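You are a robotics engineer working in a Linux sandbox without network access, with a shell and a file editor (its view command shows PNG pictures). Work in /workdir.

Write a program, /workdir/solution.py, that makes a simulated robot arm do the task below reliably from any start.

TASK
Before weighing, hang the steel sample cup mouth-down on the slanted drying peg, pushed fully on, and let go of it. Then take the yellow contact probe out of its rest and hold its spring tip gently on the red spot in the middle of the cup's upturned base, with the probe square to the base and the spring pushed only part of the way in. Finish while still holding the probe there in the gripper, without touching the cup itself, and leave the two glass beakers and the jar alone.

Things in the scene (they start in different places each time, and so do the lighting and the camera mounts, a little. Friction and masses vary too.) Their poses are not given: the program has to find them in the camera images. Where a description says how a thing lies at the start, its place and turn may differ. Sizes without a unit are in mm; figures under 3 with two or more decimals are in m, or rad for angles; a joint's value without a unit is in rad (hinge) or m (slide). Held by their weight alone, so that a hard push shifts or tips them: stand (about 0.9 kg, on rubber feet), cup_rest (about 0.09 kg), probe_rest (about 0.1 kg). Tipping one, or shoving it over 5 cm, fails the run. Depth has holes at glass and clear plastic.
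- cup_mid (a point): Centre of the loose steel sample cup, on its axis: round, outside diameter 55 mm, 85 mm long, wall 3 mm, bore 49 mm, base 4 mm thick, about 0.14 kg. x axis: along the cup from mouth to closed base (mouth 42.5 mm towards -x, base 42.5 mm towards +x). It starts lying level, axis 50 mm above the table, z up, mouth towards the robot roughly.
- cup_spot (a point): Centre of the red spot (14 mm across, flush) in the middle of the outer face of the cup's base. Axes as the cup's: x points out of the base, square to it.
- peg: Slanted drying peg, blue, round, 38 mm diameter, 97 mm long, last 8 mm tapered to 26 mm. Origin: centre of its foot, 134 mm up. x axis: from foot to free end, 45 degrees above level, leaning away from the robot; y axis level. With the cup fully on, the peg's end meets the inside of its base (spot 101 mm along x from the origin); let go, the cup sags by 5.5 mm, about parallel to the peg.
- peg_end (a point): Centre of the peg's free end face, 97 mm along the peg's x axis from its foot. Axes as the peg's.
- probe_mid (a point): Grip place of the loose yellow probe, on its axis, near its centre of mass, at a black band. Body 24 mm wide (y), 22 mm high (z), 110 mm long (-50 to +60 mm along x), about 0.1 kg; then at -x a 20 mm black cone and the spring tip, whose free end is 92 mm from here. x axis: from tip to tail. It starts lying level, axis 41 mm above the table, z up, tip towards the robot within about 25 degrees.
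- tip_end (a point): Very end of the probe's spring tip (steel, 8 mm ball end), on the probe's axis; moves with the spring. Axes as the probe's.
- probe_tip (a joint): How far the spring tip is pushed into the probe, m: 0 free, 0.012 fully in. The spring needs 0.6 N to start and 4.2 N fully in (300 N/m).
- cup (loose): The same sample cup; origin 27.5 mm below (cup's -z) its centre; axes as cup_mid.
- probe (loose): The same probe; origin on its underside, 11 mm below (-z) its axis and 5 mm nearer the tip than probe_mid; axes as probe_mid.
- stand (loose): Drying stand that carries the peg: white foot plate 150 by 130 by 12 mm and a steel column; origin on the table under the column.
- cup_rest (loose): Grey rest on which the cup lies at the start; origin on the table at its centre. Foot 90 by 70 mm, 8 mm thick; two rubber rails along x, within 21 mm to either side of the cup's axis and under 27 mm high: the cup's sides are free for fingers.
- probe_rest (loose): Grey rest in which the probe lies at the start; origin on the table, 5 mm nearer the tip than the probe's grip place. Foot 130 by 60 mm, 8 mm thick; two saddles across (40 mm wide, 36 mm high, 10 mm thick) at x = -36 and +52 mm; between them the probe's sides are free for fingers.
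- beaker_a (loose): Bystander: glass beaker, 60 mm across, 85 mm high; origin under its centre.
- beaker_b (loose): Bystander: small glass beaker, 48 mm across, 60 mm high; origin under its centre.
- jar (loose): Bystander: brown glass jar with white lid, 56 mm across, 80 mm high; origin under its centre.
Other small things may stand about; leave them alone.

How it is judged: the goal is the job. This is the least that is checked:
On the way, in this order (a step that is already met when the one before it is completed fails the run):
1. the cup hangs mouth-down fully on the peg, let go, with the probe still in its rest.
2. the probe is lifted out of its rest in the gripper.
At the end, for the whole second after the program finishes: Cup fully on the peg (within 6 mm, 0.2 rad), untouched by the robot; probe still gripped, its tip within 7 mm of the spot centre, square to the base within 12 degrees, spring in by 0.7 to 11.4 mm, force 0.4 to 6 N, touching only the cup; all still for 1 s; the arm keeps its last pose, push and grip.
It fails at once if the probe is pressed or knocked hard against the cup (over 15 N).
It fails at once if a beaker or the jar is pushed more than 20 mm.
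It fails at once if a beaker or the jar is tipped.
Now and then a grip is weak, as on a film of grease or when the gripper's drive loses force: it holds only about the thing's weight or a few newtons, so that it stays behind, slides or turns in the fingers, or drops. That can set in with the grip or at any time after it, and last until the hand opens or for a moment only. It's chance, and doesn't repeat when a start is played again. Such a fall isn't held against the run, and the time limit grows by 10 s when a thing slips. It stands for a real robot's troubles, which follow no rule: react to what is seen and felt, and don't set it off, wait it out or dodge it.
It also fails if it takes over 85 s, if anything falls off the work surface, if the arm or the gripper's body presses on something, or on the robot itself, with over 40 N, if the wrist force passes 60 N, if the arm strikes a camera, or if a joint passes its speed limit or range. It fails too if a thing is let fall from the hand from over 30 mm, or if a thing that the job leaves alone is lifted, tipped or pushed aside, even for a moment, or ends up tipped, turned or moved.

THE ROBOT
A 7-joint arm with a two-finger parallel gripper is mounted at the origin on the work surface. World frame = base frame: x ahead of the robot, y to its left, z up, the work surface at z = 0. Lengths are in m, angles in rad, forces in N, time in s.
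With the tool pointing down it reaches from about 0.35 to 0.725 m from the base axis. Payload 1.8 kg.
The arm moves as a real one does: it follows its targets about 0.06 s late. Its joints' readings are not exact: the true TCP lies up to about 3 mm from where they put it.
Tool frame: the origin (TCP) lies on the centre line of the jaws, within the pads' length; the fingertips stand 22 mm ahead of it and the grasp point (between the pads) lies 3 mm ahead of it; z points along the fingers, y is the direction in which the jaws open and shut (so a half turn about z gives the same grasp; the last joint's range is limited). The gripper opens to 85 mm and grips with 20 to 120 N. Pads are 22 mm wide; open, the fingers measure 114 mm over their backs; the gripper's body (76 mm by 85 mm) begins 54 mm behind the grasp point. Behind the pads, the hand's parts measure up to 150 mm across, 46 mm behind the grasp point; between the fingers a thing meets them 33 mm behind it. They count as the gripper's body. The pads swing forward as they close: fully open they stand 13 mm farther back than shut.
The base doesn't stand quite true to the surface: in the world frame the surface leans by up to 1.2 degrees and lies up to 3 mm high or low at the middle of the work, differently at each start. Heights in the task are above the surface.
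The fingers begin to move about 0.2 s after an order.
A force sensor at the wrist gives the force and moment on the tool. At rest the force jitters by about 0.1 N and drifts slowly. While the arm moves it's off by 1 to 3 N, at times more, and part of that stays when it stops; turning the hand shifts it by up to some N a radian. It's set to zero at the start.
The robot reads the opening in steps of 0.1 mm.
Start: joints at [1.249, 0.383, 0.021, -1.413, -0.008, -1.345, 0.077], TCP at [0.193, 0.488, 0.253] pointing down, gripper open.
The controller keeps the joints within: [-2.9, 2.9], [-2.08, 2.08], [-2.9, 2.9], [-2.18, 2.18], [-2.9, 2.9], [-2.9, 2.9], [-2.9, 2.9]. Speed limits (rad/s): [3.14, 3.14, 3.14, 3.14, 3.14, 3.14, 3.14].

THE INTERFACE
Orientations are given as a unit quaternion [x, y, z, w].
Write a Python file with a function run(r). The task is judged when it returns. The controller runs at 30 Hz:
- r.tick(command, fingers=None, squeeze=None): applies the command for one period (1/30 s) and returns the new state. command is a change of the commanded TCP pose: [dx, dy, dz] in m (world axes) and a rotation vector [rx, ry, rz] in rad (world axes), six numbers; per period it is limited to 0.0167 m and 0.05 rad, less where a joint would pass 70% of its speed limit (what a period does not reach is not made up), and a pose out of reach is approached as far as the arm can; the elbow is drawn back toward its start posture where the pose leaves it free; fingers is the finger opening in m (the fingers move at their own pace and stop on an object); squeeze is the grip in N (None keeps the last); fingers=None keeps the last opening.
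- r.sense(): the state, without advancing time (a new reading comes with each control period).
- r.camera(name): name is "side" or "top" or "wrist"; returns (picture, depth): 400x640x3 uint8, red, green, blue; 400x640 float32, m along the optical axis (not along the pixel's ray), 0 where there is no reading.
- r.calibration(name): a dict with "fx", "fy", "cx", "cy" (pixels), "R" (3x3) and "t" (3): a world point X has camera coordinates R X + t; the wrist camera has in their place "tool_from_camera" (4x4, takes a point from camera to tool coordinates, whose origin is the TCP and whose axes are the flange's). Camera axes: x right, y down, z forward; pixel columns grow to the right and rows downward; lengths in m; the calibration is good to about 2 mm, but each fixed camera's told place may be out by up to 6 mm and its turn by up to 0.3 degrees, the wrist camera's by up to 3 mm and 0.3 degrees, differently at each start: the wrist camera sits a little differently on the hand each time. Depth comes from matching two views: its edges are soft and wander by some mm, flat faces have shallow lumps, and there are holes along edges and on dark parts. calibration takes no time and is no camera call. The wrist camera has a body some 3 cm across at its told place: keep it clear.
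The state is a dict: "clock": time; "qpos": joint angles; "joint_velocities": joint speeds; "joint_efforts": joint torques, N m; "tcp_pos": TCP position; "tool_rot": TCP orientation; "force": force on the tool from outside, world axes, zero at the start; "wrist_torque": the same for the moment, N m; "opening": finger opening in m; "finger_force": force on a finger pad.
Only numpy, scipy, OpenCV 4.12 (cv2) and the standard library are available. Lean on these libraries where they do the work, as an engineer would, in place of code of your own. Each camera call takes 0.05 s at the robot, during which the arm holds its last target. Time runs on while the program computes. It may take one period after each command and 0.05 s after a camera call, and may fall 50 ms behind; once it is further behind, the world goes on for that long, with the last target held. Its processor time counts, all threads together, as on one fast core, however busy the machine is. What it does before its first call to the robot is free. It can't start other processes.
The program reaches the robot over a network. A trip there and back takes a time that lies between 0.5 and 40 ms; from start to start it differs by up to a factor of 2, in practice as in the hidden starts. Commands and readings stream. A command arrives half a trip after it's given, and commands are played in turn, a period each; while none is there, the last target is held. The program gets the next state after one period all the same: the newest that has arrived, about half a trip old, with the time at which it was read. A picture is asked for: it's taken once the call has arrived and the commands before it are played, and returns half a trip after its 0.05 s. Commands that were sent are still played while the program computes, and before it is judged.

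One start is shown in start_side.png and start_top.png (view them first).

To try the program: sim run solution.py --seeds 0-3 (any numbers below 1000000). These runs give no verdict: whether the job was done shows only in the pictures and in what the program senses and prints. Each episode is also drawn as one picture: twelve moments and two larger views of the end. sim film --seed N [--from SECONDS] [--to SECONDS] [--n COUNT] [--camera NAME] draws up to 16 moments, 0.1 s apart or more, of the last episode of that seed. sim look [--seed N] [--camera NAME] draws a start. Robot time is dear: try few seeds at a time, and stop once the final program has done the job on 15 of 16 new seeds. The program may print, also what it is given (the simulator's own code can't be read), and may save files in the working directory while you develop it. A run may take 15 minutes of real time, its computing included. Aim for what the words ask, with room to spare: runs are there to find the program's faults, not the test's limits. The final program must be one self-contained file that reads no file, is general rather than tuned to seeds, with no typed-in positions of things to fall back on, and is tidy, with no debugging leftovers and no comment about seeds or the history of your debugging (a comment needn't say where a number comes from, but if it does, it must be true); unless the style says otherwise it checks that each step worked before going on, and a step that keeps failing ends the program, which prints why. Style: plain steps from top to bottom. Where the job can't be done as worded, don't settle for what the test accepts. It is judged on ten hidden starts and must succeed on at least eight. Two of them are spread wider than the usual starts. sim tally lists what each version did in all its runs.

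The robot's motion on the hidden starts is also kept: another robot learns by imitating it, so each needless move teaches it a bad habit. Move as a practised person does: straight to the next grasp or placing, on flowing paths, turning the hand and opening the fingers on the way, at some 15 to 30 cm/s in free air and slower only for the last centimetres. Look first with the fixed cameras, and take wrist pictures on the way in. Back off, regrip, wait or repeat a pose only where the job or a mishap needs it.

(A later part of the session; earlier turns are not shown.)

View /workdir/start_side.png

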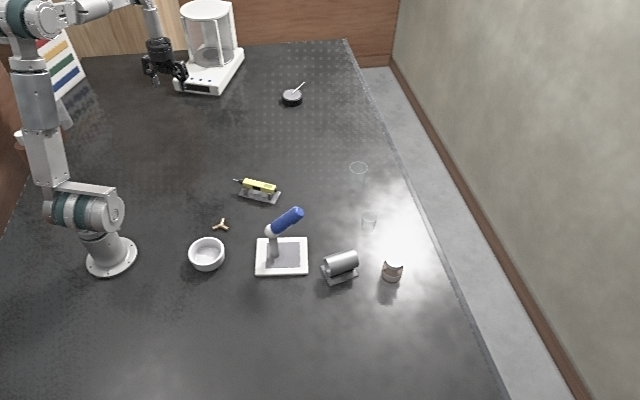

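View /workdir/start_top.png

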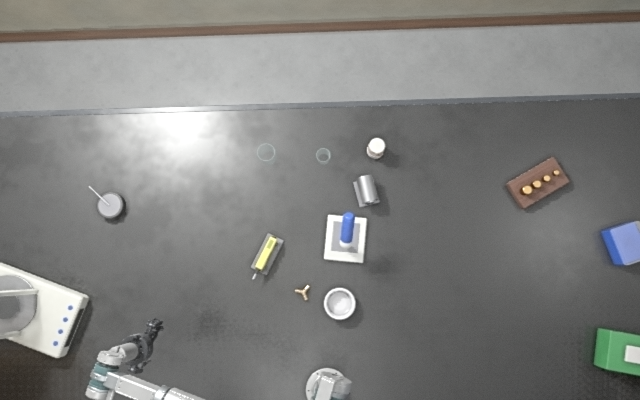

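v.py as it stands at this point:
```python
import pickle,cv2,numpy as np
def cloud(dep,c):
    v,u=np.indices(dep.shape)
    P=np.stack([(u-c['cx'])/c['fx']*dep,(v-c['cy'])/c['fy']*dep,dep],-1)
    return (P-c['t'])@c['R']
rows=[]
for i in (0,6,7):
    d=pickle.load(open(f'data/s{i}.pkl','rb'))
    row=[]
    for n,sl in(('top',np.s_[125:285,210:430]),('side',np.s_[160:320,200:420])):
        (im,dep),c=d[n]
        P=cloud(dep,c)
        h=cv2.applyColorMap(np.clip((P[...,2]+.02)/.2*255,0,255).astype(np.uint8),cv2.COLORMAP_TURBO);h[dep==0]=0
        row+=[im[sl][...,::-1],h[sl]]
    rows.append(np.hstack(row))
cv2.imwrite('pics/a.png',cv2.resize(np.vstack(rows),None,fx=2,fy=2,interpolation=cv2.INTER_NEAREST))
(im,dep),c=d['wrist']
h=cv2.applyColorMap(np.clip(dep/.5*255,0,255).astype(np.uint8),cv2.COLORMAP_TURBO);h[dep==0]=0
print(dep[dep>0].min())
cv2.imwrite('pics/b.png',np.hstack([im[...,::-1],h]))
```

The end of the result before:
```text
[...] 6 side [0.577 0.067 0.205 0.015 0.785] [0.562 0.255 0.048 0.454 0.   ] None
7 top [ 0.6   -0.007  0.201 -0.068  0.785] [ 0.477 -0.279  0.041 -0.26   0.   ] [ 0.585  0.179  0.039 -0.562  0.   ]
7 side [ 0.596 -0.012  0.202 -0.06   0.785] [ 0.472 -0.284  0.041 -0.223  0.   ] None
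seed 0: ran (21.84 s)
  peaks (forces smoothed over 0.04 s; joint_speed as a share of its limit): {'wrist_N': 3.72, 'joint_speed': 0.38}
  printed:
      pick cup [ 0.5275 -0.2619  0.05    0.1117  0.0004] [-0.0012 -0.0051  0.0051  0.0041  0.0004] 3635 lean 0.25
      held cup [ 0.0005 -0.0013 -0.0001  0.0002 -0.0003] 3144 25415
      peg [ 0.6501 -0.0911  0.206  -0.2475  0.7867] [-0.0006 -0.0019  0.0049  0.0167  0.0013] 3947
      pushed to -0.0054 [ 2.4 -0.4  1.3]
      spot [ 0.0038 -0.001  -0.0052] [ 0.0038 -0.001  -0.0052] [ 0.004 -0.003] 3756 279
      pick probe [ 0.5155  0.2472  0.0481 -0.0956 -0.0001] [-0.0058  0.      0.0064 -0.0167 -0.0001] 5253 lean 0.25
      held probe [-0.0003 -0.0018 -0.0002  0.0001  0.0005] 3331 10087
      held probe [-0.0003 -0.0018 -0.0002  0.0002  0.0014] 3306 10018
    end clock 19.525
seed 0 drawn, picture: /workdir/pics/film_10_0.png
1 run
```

```bash
cd /workdir; cat > show.py <<'E'
import pickle,cv2,numpy as np,sys
from scipy.spatial.transform import Rotation as Ro
np.set_printoptions(precision=3,suppress=True,linewidth=170)
d=pickle.load(open(f'data/run_{sys.argv[1]}.pkl','rb'))
ims=[]
for n,(im,dep),a,b,c in d['pics']:
    im=im[...,::-1].copy();cv2.putText(im,'%s %.1f'%(n,a['clock']),(5,20),0,.6,(0,255,255),2);ims.append(im)
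while len(ims)%3:ims.append(ims[0]*0)
cv2.imwrite('pics/a.png',np.vstack([np.hstack(ims[i:i+3]) for i in range(0,len(ims),3)]))
L=d['log'];t=np.array([l[0]['clock'] for l in L]);p=np.array([l[0]['tcp_pos'] for l in L]);f=np.array([l[0]['force'] for l in L])
W=1800;img=np.full((900,W,3),255,np.uint8)
def plot(y,y0,sc,col):cv2.polylines(img,[np.c_[t/t[-1]*W,y0-y*sc].astype(np.int32)],False,col)
for y0 in(290,450,890):cv2.line(img,(0,y0),(W,y0),(200,200,200))
for s in range(int(t[-1])+1):x=int(s/t[-1]*W);cv2.line(img,(x,0),(x,900),(230,230,230));cv2.putText(img,str(s),(x,12),0,.4,(0,0,0))
plot(np.r_[0,np.linalg.norm(np.diff(p,axis=0),axis=1)/np.maximum(np.diff(t),.01)],290,800,(0,0,0))
for k,c in enumerate([(0,0,255),(0,160,0),(255,0,0)]):plot(f[:,k],450,25,c)
plot(p[:,2],890,800,(255,0,0));plot(np.array([l[0]['opening'] for l in L]),890,3000,(0,0,255));plot(np.array([l[0]['finger_force'] for l in L]),890,3,(0,160,0))
cv2.imwrite('pics/b.png',img)
if len(sys.argv)>2:
  for k in range(2,len(sys.argv),2):
    for s,c,fi in L:
        if float(sys.argv[k])<=s['clock']<=float(sys.argv[k+1]):
            R=Ro.from_quat(s['tool_rot']);print('%.2f'%s['clock'],(s['tcp_pos']*1e3).round(1),(c[:3]*1e3).round(2),s['force'].round(1),s['wrist_torque'].round(2),'%.4f %.1f'%(s['opening'],s['finger_force']))
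E
python3 show.py 0 8.8 10.8 17.6 21
```

View /workdir/pics/a.png

View /workdir/pics/b.png

View /workdir/pics/film_10_0.png

```text
8.82 [636.3 -86.7 197.1] [-1.33  0.36 -1.38] [ 2.4 -3.2 -0.5] [ 0.03  0.38 -0.08] 0.0542 52.9
8.86 [635.  -86.4 195.7] [-1.23  0.33 -1.27] [ 2.3 -3.5 -0.2] [ 0.04  0.37 -0.08] 0.0542 52.9
8.89 [633.7 -86.  194.3] [-0.99  0.27 -1.02] [ 2.2 -3.6 -0. ] [ 0.04  0.38 -0.07] 0.0542 52.9
8.93 [632.4 -85.6 193. ] [-0.67  0.19 -0.69] [ 2.1 -3.6  0.3] [ 0.04  0.39 -0.08] 0.0542 52.9
8.96 [631.3 -85.3 191.9] [-0.44  0.13 -0.45] [ 1.8 -4.  -0.2] [ 0.03  0.43 -0.09] 0.0542 52.9
8.99 [630.6 -85.  191.1] [-0.36  0.11 -0.37] [ 2.  -3.8  0.2] [ 0.04  0.42 -0.07] 0.0542 52.9
9.03 [630.2 -84.9 190.7] [-0.37  0.11 -0.37] [ 1.9 -3.8  0. ] [ 0.03  0.41 -0.08] 0.0542 52.9
9.06 [629.9 -84.9 190.4] [-0.34  0.09 -0.35] [ 1.9 -3.8 -0. ] [ 0.02  0.39 -0.08] 0.0542 52.9
9.09 [629.6 -84.8 190.2] [-0.34  0.09 -0.35] [ 1.9 -3.8  0.3] [ 0.02  0.38 -0.09] 0.0542 52.9
9.12 [629.3 -84.8 189.9] [-0.34  0.09 -0.35] [ 2.2 -3.7  0.3] [ 0.02  0.39 -0.08] 0.0542 52.9
9.16 [629.  -84.7 189.5] [-0.34  0.09 -0.35] [ 2.4 -3.5  0.1] [ 0.03  0.38 -0.08] 0.0542 52.9
9.19 [628.6 -84.6 189.2] [-0.34  0.09 -0.35] [ 2.3 -4.   0.3] [ 0.01  0.39 -0.08] 0.0542 52.9
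9.22 [628.3 -84.5 188.8] [-0.34  0.09 -0.35] [ 2.1 -3.8  0.1] [ 0.02  0.38 -0.08] 0.0542 52.9
9.26 [627.9 -84.4 188.4] [-0.34  0.09 -0.35] [ 2.3 -3.6  0.4] [ 0.03  0.37 -0.08] 0.0542 52.9
9.29 [627.6 -84.3 188.1] [-0.34  0.09 -0.35] [ 2.6 -3.6  0.2] [ 0.03  0.38 -0.08] 0.0542 52.9
9.32 [627.2 -84.3 187.7] [-0.34  0.09 -0.35] [ 2.5 -3.4  0.3] [ 0.04  0.37 -0.07] 0.0542 52.9
9.36 [626.9 -84.2 187.3] [-0.34  0.09 -0.35] [ 2.8 -3.1  0.1] [ 0.03  0.37 -0.07] 0.0542 52.9
9.39 [626.5 -84.1 187. ] [-0.34  0.09 -0.35] [ 2.3 -3.3  0.1] [ 0.03  0.38 -0.08] 0.0542 52.9
9.43 [626.2 -84.  186.6] [-0.34  0.09 -0.35] [ 2.3 -3.5  0.2] [ 0.02  0.38 -0.08] 0.0542 52.9
9.46 [625.8 -83.9 186.2] [-0.34  0.09 -0.35] [ 2.3 -3.6  0.2] [ 0.03  0.38 -0.08] 0.0542 52.9
9.49 [625.5 -83.8 185.9] [-0.34  0.09 -0.35] [ 2.4 -3.6 -0.1] [ 0.02  0.37 -0.08] 0.0542 52.9
9.53 [625.1 -83.7 185.5] [-0.34  0.09 -0.35] [ 2.7 -3.6 -0.2] [ 0.03  0.37 -0.08] 0.0542 52.9
9.56 [625.1 -83.7 185.4] [-0.34  0.09 -0.35] [ 3.3 -3.6  0.3] [ 0.01  0.28 -0.08] 0.0542 52.9
9.59 [625.  -83.7 185.4] [-0.34  0.09 -0.35] [ 3.6 -3.8  0.8] [ 0.    0.18 -0.09] 0.0542 52.8
9.62 [625.  -83.7 185.4] [-0.34  0.09 -0.35] [ 4.3 -3.9  1.2] [-0.02  0.08 -0.08] 0.0542 52.8
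9.66 [625.  -83.7 185.5] [-0.34  0.09 -0.35] [ 4.6 -4.4  1.4] [-0.07 -0.03 -0.09] 0.0542 52.8
9.69 [624.9 -83.7 185.4] [0. 0. 0.] [ 5.3 -4.3  1.7] [-0.07 -0.14 -0.1 ] 0.0542 52.8
9.72 [624.9 -83.7 185.5] [0. 0. 0.] [ 5.4 -4.5  1.8] [-0.11 -0.2  -0.1 ] 0.0542 52.8
9.76 [624.8 -83.7 185.5] [0. 0. 0.] [ 5.7 -4.6  2.1] [-0.09 -0.25 -0.1 ] 0.0542 52.8
9.79 [624.8 -83.7 185.5] [0. 0. 0.] [ 5.9 -4.4  2.2] [-0.1  -0.29 -0.1 ] 0.0542 52.8
9.82 [624.8 -83.7 185.5] [0. 0. 0.] [ 6.2 -4.6  2.3] [-0.1  -0.34 -0.09] 0.0542 52.8
9.86 [624.8 -83.7 185.5] [0. 0. 0.] [ 5.8 -4.4  2.5] [-0.09 -0.32 -0.09] 0.0542 52.8
9.89 [624.8 -83.8 185.4] [0. 0. 0.] [ 5.  -4.6  3.1] [-0.11 -0.35 -0.1 ] 0.0556 10.1
9.93 [623.4 -83.5 184.3] [0. 0. 0.] [ 1.9 -3.6  2. ] [-0.03  0.23 -0.09] 0.0601 0.0
9.96 [622.5 -83.2 183.1] [0. 0. 0.] [ 1.7 -4.   0.7] [-0.02  0.29 -0.1 ] 0.0648 0.0
9.99 [622.3 -83.1 183. ] [0. 0. 0.] [ 2.  -3.3  1.1] [ 0.    0.26 -0.08] 0.0695 0.0
10.03 [622.4 -83.5 183.3] [0. 0. 0.] [ 2.1 -3.3  1.6] [-0.02  0.23 -0.08] 0.0740 0.0
10.06 [622.3 -83.7 183.1] [0. 0. 0.] [ 2.6 -3.6  1.9] [-0.05  0.22 -0.1 ] 0.0785 0.0
10.09 [622.2 -83.5 182.9] [0. 0. 0.] [ 1.9 -3.   1.3] [ 0.02  0.27 -0.07] 0.0799 0.0
10.12 [622.4 -83.5 183.2] [-0.02  0.08  0.16] [ 3.  -3.3  1.9] [-0.03  0.19 -0.07] 0.0800 0.0
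10.16 [622.3 -83.3 183.2] [-0.04  0.08  0.55] [ 2.4 -2.8  1.8] [ 0.    0.21 -0.06] 0.0800 0.0
10.19 [622.2 -83.4 182.9] [-0.03  0.06  1.29] [ 3.  -3.1  1.6] [-0.02  0.21 -0.07] 0.0800 0.0
10.22 [621.8 -83.5 183. ] [-0.02  0.05  2.18] [ 2.5 -3.5  1.3] [-0.02  0.22 -0.1 ] 0.0800 0.0
10.26 [621.  -83.4 183.4] [0.01 0.04 3.09] [ 2.4 -3.5  1.1] [-0.01  0.21 -0.09] 0.0800 0.0
10.29 [619.9 -83.3 184.4] [0.03 0.02 3.99] [ 2.1 -3.6  0.6] [ 0.01  0.28 -0.09] 0.0800 0.0
10.32 [619.4 -83.3 186.7] [0.04 0.01 4.89] [ 2.1 -3.6  0.4] [-0.01  0.29 -0.1 ] 0.0800 0.0
10.36 [619.6 -83.1 190.8] [0.03 0.01 5.77] [ 2.3 -4.2  0.7] [-0.01  0.26 -0.09] 0.0800 0.0
10.39 [620.1 -82.9 196.1] [0.02 0.   6.6 ] [ 2.5 -3.2  0.4] [-0.01  0.24 -0.08] 0.0800 0.0
10.43 [620.4 -82.4 202. ] [0.01 0.   7.18] [ 2.8 -3.2  1.2] [ 0.01  0.22 -0.06] 0.0800 0.0
10.46 [620.5 -82.1 208.5] [ 0.01 -0.    7.21] [ 2.7 -3.   0.4] [-0.01  0.25 -0.06] 0.0800 0.0
10.49 [620.7 -82.1 215.7] [ 0.01 -0.    6.65] [ 2.5 -3.9  1.3] [-0.    0.24 -0.08] 0.0800 0.0
10.53 [620.9 -82.2 223.1] [ 0.01 -0.    5.82] [ 2.2 -3.9  2.2] [-0.02  0.24 -0.08] 0.0800 0.0
10.56 [621.2 -82.4 230.2] [0.02 0.03 4.96] [ 2.9 -3.5  2.4] [-0.02  0.2  -0.07] 0.0800 0.0
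10.59 [621.4 -82.5 236.5] [0.06 0.21 4.24] [ 2.6 -3.4  2.8] [-0.03  0.19 -0.08] 0.0800 0.0
10.62 [621.5 -82.5 241.8] [0.18 0.69 3.85] [ 2.9 -4.   2.6] [-0.02  0.2  -0.09] 0.0800 0.0
10.66 [621.5 -82.3 246.2] [0.39 1.51 3.8 ] [ 3.1 -4.5  2.4] [-0.04  0.2  -0.1 ] 0.0800 0.0
10.69 [621.5 -81.9 250. ] [0.65 2.53 3.91] [ 2.9 -3.6  2.3] [-0.01  0.23 -0.08] 0.0800 0.0
10.72 [621.6 -81.4 253.6] [0.9  3.52 3.96] [ 2.4 -3.8  1.9] [-0.01  0.24 -0.08] 0.0800 0.0
10.76 [621.9 -80.8 257.3] [1.05 4.14 3.71] [ 1.5 -4.1  2.1] [-0.01  0.25 -0.08] 0.0800 0.0
10.79 [622.4 -80.2 261.1] [1.06 4.16 3.13] [ 1.1 -5.8  1.6] [-0.09  0.26 -0.15] 0.0800 0.0
17.62 [ 728.5 -110.   284. ] [-0.9   0.1  -0.87] [ 2.5 -3.3  0. ] [ 0.01  0.32 -0.08] 0.0232 50.8
17.66 [ 727.9 -109.9  283.6] [-0.93  0.12 -0.93] [ 2.1 -3.   0.4] [ 0.03  0.32 -0.06] 0.0232 50.8
17.69 [ 726.9 -110.2  282.9] [-0.92  0.13 -0.93] [ 2.  -3.   0.4] [ 0.04  0.33 -0.06] 0.0232 50.8
17.73 [ 725.8 -110.8  282.1] [-0.9   0.16 -0.93] [ 1.9 -3.1  0.2] [ 0.01  0.33 -0.08] 0.0232 50.8
17.76 [ 724.8 -111.2  281.2] [-0.89  0.21 -0.94] [ 1.9 -3.3  0.4] [ 0.01  0.33 -0.07] 0.0232 50.8
17.79 [ 723.8 -111.3  280.4] [-0.87  0.25 -0.93] [ 2.2 -3.5  0.7] [ 0.    0.33 -0.09] 0.0232 50.8
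17.82 [ 722.9 -111.2  279.5] [-0.79  0.25 -0.86] [ 2.5 -3.4  0.7] [ 0.01  0.33 -0.08] 0.0232 50.8
17.86 [ 722.  -110.8  278.6] [-0.61  0.22 -0.68] [ 2.5 -3.   0.1] [ 0.02  0.34 -0.07] 0.0232 50.8
17.89 [ 721.3 -110.4  277.8] [-0.42  0.17 -0.49] [ 2.6 -2.8  0.1] [ 0.02  0.35 -0.07] 0.0232 50.8
17.93 [ 720.7 -110.1  277.1] [-0.33  0.13 -0.4 ] [ 2.4 -3.2  0.4] [ 0.02  0.33 -0.09] 0.0232 50.8
17.96 [ 720.2 -109.8  276.6] [-0.33  0.12 -0.4 ] [ 2.4 -3.2  0.7] [ 0.03  0.33 -0.07] 0.0232 50.8
17.99 [ 719.9 -109.6  276.2] [-0.35  0.11 -0.41] [ 2.5 -3.2  0.8] [ 0.02  0.33 -0.08] 0.0232 50.8
18.02 [ 719.7 -109.5  275.9] [-0.36  0.1  -0.42] [ 2.8 -3.5  0.8] [ 0.02  0.32 -0.08] 0.0232 50.8
18.06 [ 719.3 -109.5  275.6] [-0.37  0.1  -0.43] [ 2.8 -3.4  0.8] [ 0.01  0.32 -0.08] 0.0232 50.8
18.09 [ 719.  -109.4  275.2] [-0.37  0.11 -0.43] [ 2.5 -3.5  1. ] [ 0.01  0.32 -0.08] 0.0232 50.8
18.12 [ 718.6 -109.3  274.7] [-0.37  0.11 -0.42] [ 2.7 -3.3  0.6] [ 0.02  0.32 -0.07] 0.0232 50.8
18.16 [ 718.3 -109.1  274.3] [-0.37  0.1  -0.42] [ 2.6 -3.4  0.4] [ 0.02  0.33 -0.07] 0.0232 50.8
18.19 [ 717.9 -109.   273.9] [-0.37  0.1  -0.41] [ 2.2 -3.8  0.3] [ 0.02  0.33 -0.08] 0.0232 50.8
18.23 [ 717.5 -108.9  273.5] [-0.36  0.09 -0.4 ] [ 2.2 -3.9  0.4] [ 0.01  0.35 -0.08] 0.0232 50.8
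18.26 [ 717.2 -108.7  273. ] [-0.36  0.09 -0.4 ] [ 2.2 -3.7  0.5] [-0.    0.34 -0.08] 0.0232 50.8
18.29 [ 716.8 -108.6  272.6] [-0.36  0.09 -0.39] [ 2.8 -3.6  0.4] [ 0.01  0.33 -0.08] 0.0232 50.8
18.32 [ 716.5 -108.6  272.2] [-0.36  0.08 -0.38] [ 2.6 -3.9  0.6] [ 0.01  0.32 -0.09] 0.0232 50.8
18.36 [ 716.1 -108.5  271.8] [-0.36  0.08 -0.38] [ 2.4 -3.8  0.7] [-0.    0.34 -0.09] 0.0232 50.8
18.39 [ 715.7 -108.4  271.4] [-0.36  0.08 -0.38] [ 2.5 -3.8  0.7] [ 0.01  0.32 -0.09] 0.0232 50.8
18.43 [ 715.4 -108.3  271.1] [-0.35  0.08 -0.37] [ 2.3 -3.6  0.9] [-0.01  0.27 -0.09] 0.0232 50.8
18.46 [ 715.3 -108.3  271. ] [-0.36  0.08 -0.38] [ 3.1 -3.8  1.3] [-0.01  0.2  -0.09] 0.0232 50.8
18.49 [ 715.1 -108.3  271. ] [-0.38  0.09 -0.4 ] [ 3.2 -3.8  1.4] [-0.01  0.16 -0.07] 0.0232 50.8
18.52 [ 714.8 -108.3  270.7] [-0.39  0.1  -0.43] [ 3.3 -3.9  1.6] [-0.04  0.14 -0.08] 0.0232 50.8
18.56 [ 714.4 -108.2  270.3] [-0.39  0.11 -0.44] [ 3.  -3.8  1.7] [-0.02  0.12 -0.08] 0.0232 50.8
18.59 [ 714.  -108.2  269.9] [-0.38  0.11 -0.43] [ 3.3 -3.6  1.7] [-0.02  0.12 -0.08] 0.0232 50.8
18.62 [ 713.6 -108.1  269.5] [-0.36  0.1  -0.41] [ 3.2 -3.3  1. ] [-0.03  0.11 -0.08] 0.0232 50.8
18.66 [ 713.3 -108.   269.2] [-0.28  0.09 -0.32] [ 3.6 -3.6  1.2] [-0.03  0.08 -0.07] 0.0232 50.8
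18.69 [ 712.9 -108.   268.8] [-0.15  0.06 -0.19] [ 3.4 -3.6  1.5] [-0.05  0.04 -0.06] 0.0232 50.8
18.73 [ 712.7 -107.9  268.5] [-0.07  0.04 -0.1 ] [ 3.4 -3.6  1.4] [-0.05  0.04 -0.09] 0.0232 50.8
18.76 [ 712.5 -107.9  268.3] [-0.04  0.03 -0.08] [ 3.5 -3.6  1.6] [-0.05  0.01 -0.07] 0.0232 50.8
18.79 [ 712.4 -107.9  268.2] [-0.05  0.04 -0.08] [ 3.8 -3.6  1.6] [-0.06 -0.   -0.06] 0.0232 50.8
18.82 [ 712.3 -107.9  268. ] [-0.05  0.05 -0.08] [ 3.8 -3.5  1.6] [-0.03 -0.02 -0.08] 0.0232 50.8
18.86 [ 712.2 -107.8  267.9] [-0.04  0.05 -0.07] [ 4.  -3.4  1.7] [-0.04 -0.03 -0.07] 0.0232 50.8
18.89 [ 712.1 -107.7  267.8] [-0.03  0.04 -0.06] [ 4.3 -3.7  1.8] [-0.02 -0.05 -0.08] 0.0232 50.8
18.93 [ 712.  -107.7  267.7] [-0.03  0.03 -0.05] [ 4.4 -3.8  1.8] [-0.02 -0.06 -0.08] 0.0232 50.8
18.96 [ 711.9 -107.6  267.5] [-0.02  0.02 -0.03] [ 4.4 -3.8  1.8] [-0.02 -0.08 -0.08] 0.0232 50.8
18.99 [ 711.9 -107.5  267.5] [-0.01  0.01 -0.02] [ 4.3 -3.9  1.7] [-0.01 -0.07 -0.07] 0.0232 50.8
19.02 [ 711.8 -107.5  267.4] [-0.    0.01 -0.01] [ 4.4 -3.8  1.7] [-0.   -0.1  -0.08] 0.0232 50.8
19.06 [ 711.8 -107.5  267.3] [ 0.    0.   -0.01] [ 4.3 -3.8  2. ] [-0.   -0.08 -0.07] 0.0232 50.8
19.09 [ 711.7 -107.5  267.3] [0.01 0.   0.  ] [ 4.4 -3.9  1.8] [-0.02 -0.09 -0.08] 0.0232 50.8
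19.12 [ 711.7 -107.4  267.3] [0.01 0.   0.  ] [ 4.3 -3.9  2.1] [-0.02 -0.08 -0.08] 0.0232 50.8
19.16 [ 711.7 -107.3  267.2] [ 0.01 -0.01  0.01] [ 4.2 -3.8  2. ] [-0.04 -0.08 -0.08] 0.0232 50.8
19.19 [ 711.7 -107.3  267.2] [ 0.01 -0.01  0.01] [ 4.1 -3.7  2. ] [-0.04 -0.07 -0.06] 0.0232 50.8
19.23 [ 711.7 -107.2  267.2] [ 0.01 -0.02  0.01] [ 4.3 -3.8  2.2] [-0.07 -0.06 -0.08] 0.0232 50.8
19.26 [ 711.7 -107.2  267.1] [ 0.01 -0.02  0.02] [ 4.1 -3.8  2. ] [-0.07 -0.05 -0.07] 0.0232 50.8
19.29 [ 711.8 -107.1  267.1] [ 0.01 -0.03  0.02] [ 4.  -4.   1.9] [-0.09 -0.04 -0.09] 0.0232 50.8
19.32 [ 711.7 -107.1  267.1] [ 0.01 -0.03  0.02] [ 4.1 -3.8  1.9] [-0.1  -0.04 -0.08] 0.0232 50.8
19.36 [ 711.8 -107.2  267.1] [ 0.01 -0.03  0.02] [ 3.7 -4.   1.7] [-0.09 -0.01 -0.09] 0.0232 50.8
19.39 [ 711.8 -107.2  267.1] [ 0.01 -0.03  0.02] [ 3.9 -3.8  2.1] [-0.09 -0.01 -0.08] 0.0232 50.8
19.56 [ 711.7 -107.3  267. ] [0. 0. 0.] [ 4.1 -3.8  2.4] [-0.09 -0.   -0.08] 0.0232 50.8
19.59 [ 711.7 -107.3  267. ] [0. 0. 0.] [ 3.9 -3.7  2.3] [-0.09  0.   -0.08] 0.0232 50.8
19.62 [ 711.7 -107.3  267. ] [0. 0. 0.] [ 4.1 -3.7  2.3] [-0.09  0.   -0.08] 0.0232 50.8
19.66 [ 711.7 -107.3  267. ] [0. 0. 0.] [ 3.8 -3.5  2.4] [-0.08  0.   -0.08] 0.0232 50.8
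19.69 [ 711.7 -107.3  267. ] [0. 0. 0.] [ 4.  -3.8  2.5] [-0.08  0.   -0.07] 0.0232 50.8
19.73 [ 711.7 -107.4  267. ] [0. 0. 0.] [ 3.9 -3.7  2.6] [-0.07  0.01 -0.08] 0.0232 50.8
19.76 [ 711.7 -107.3  266.9] [0. 0. 0.] [ 4.  -3.7  2.3] [-0.07 -0.01 -0.09] 0.0232 50.8
19.79 [ 711.7 -107.3  266.9] [0. 0. 0.] [ 3.8 -3.6  2.5] [-0.07 -0.   -0.09] 0.0232 50.8
19.82 [ 711.7 -107.3  266.9] [0. 0. 0.] [ 3.8 -3.8  2.5] [-0.08  0.   -0.08] 0.0232 50.8
19.86 [ 711.7 -107.3  266.9] [0. 0. 0.] [ 3.9 -3.8  2.6] [-0.08  0.01 -0.09] 0.0232 50.8
19.89 [ 711.7 -107.3  266.9] [0. 0. 0.] [ 3.8 -3.7  2.6] [-0.07  0.   -0.07] 0.0232 50.8
19.93 [ 711.7 -107.3  266.9] [0. 0. 0.] [ 4.  -3.8  2.6] [-0.07 -0.01 -0.08] 0.0232 50.8
19.96 [ 711.7 -107.3  266.8] [0. 0. 0.] [ 3.9 -3.7  2.7] [-0.09  0.   -0.07] 0.0232 50.8
19.99 [ 711.7 -107.2  266.8] [0. 0. 0.] [ 4.  -3.7  2.6] [-0.08 -0.   -0.08] 0.0232 50.8
20.02 [ 711.7 -107.2  266.8] [0. 0. 0.] [ 3.8 -3.6  2.7] [-0.07  0.   -0.07] 0.0232 50.8
20.06 [ 711.8 -107.2  266.8] [0. 0. 0.] [ 4.  -3.7  2.7] [-0.08 -0.01 -0.08] 0.0232 50.8
20.09 [ 711.8 -107.2  266.8] [0. 0. 0.] [ 4.  -3.6  2.6] [-0.07 -0.02 -0.08] 0.0232 50.8
20.12 [ 711.7 -107.2  266.7] [0. 0. 0.] [ 3.8 -3.6  2.6] [-0.07  0.   -0.07] 0.0232 50.8
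20.16 [ 711.7 -107.2  266.7] [0. 0. 0.] [ 4.  -3.6  2.6] [-0.08 -0.01 -0.08] 0.0232 50.8
20.19 [ 711.7 -107.1  266.7] [0. 0. 0.] [ 4.  -3.6  2.7] [-0.07  0.   -0.07] 0.0232 50.8
20.23 [ 711.8 -107.1  266.7] [0. 0. 0.] [ 3.8 -3.6  2.6] [-0.07 -0.01 -0.08] 0.0232 50.8
20.26 [ 711.7 -107.1  266.7] [0. 0. 0.] [ 4.  -3.5  2.5] [-0.09 -0.01 -0.07] 0.0232 50.8
20.29 [ 711.7 -107.1  266.8] [0. 0. 0.] [ 3.8 -3.8  2.4] [-0.1  -0.   -0.08] 0.0232 50.8
20.32 [ 711.8 -107.2  266.9] [0. 0. 0.] [ 4.2 -3.8  2.5] [-0.1  -0.03 -0.08] 0.0232 50.8
20.36 [ 711.8 -107.2  267. ] [0. 0. 0.] [ 3.8 -3.8  2.4] [-0.11 -0.03 -0.09] 0.0232 50.8
20.39 [ 711.8 -107.2  267. ] [0. 0. 0.] [ 4.  -4.   2.6] [-0.1  -0.02 -0.09] 0.0232 50.8
20.43 [ 711.8 -107.3  266.9] [0. 0. 0.] [ 4.  -4.1  2.2] [-0.11 -0.03 -0.1 ] 0.0232 50.8
20.46 [ 711.8 -107.3  267. ] [0. 0. 0.] [ 4.1 -4.   2.3] [-0.11 -0.02 -0.08] 0.0232 50.8
20.49 [ 711.8 -107.3  267. ] [0. 0. 0.] [ 4.  -4.   2.2] [-0.11  0.   -0.08] 0.0232 50.8
20.52 [ 711.8 -107.3  267. ] [0. 0. 0.] [ 4.2 -4.   2.4] [-0.11 -0.03 -0.09] 0.0232 50.8
```

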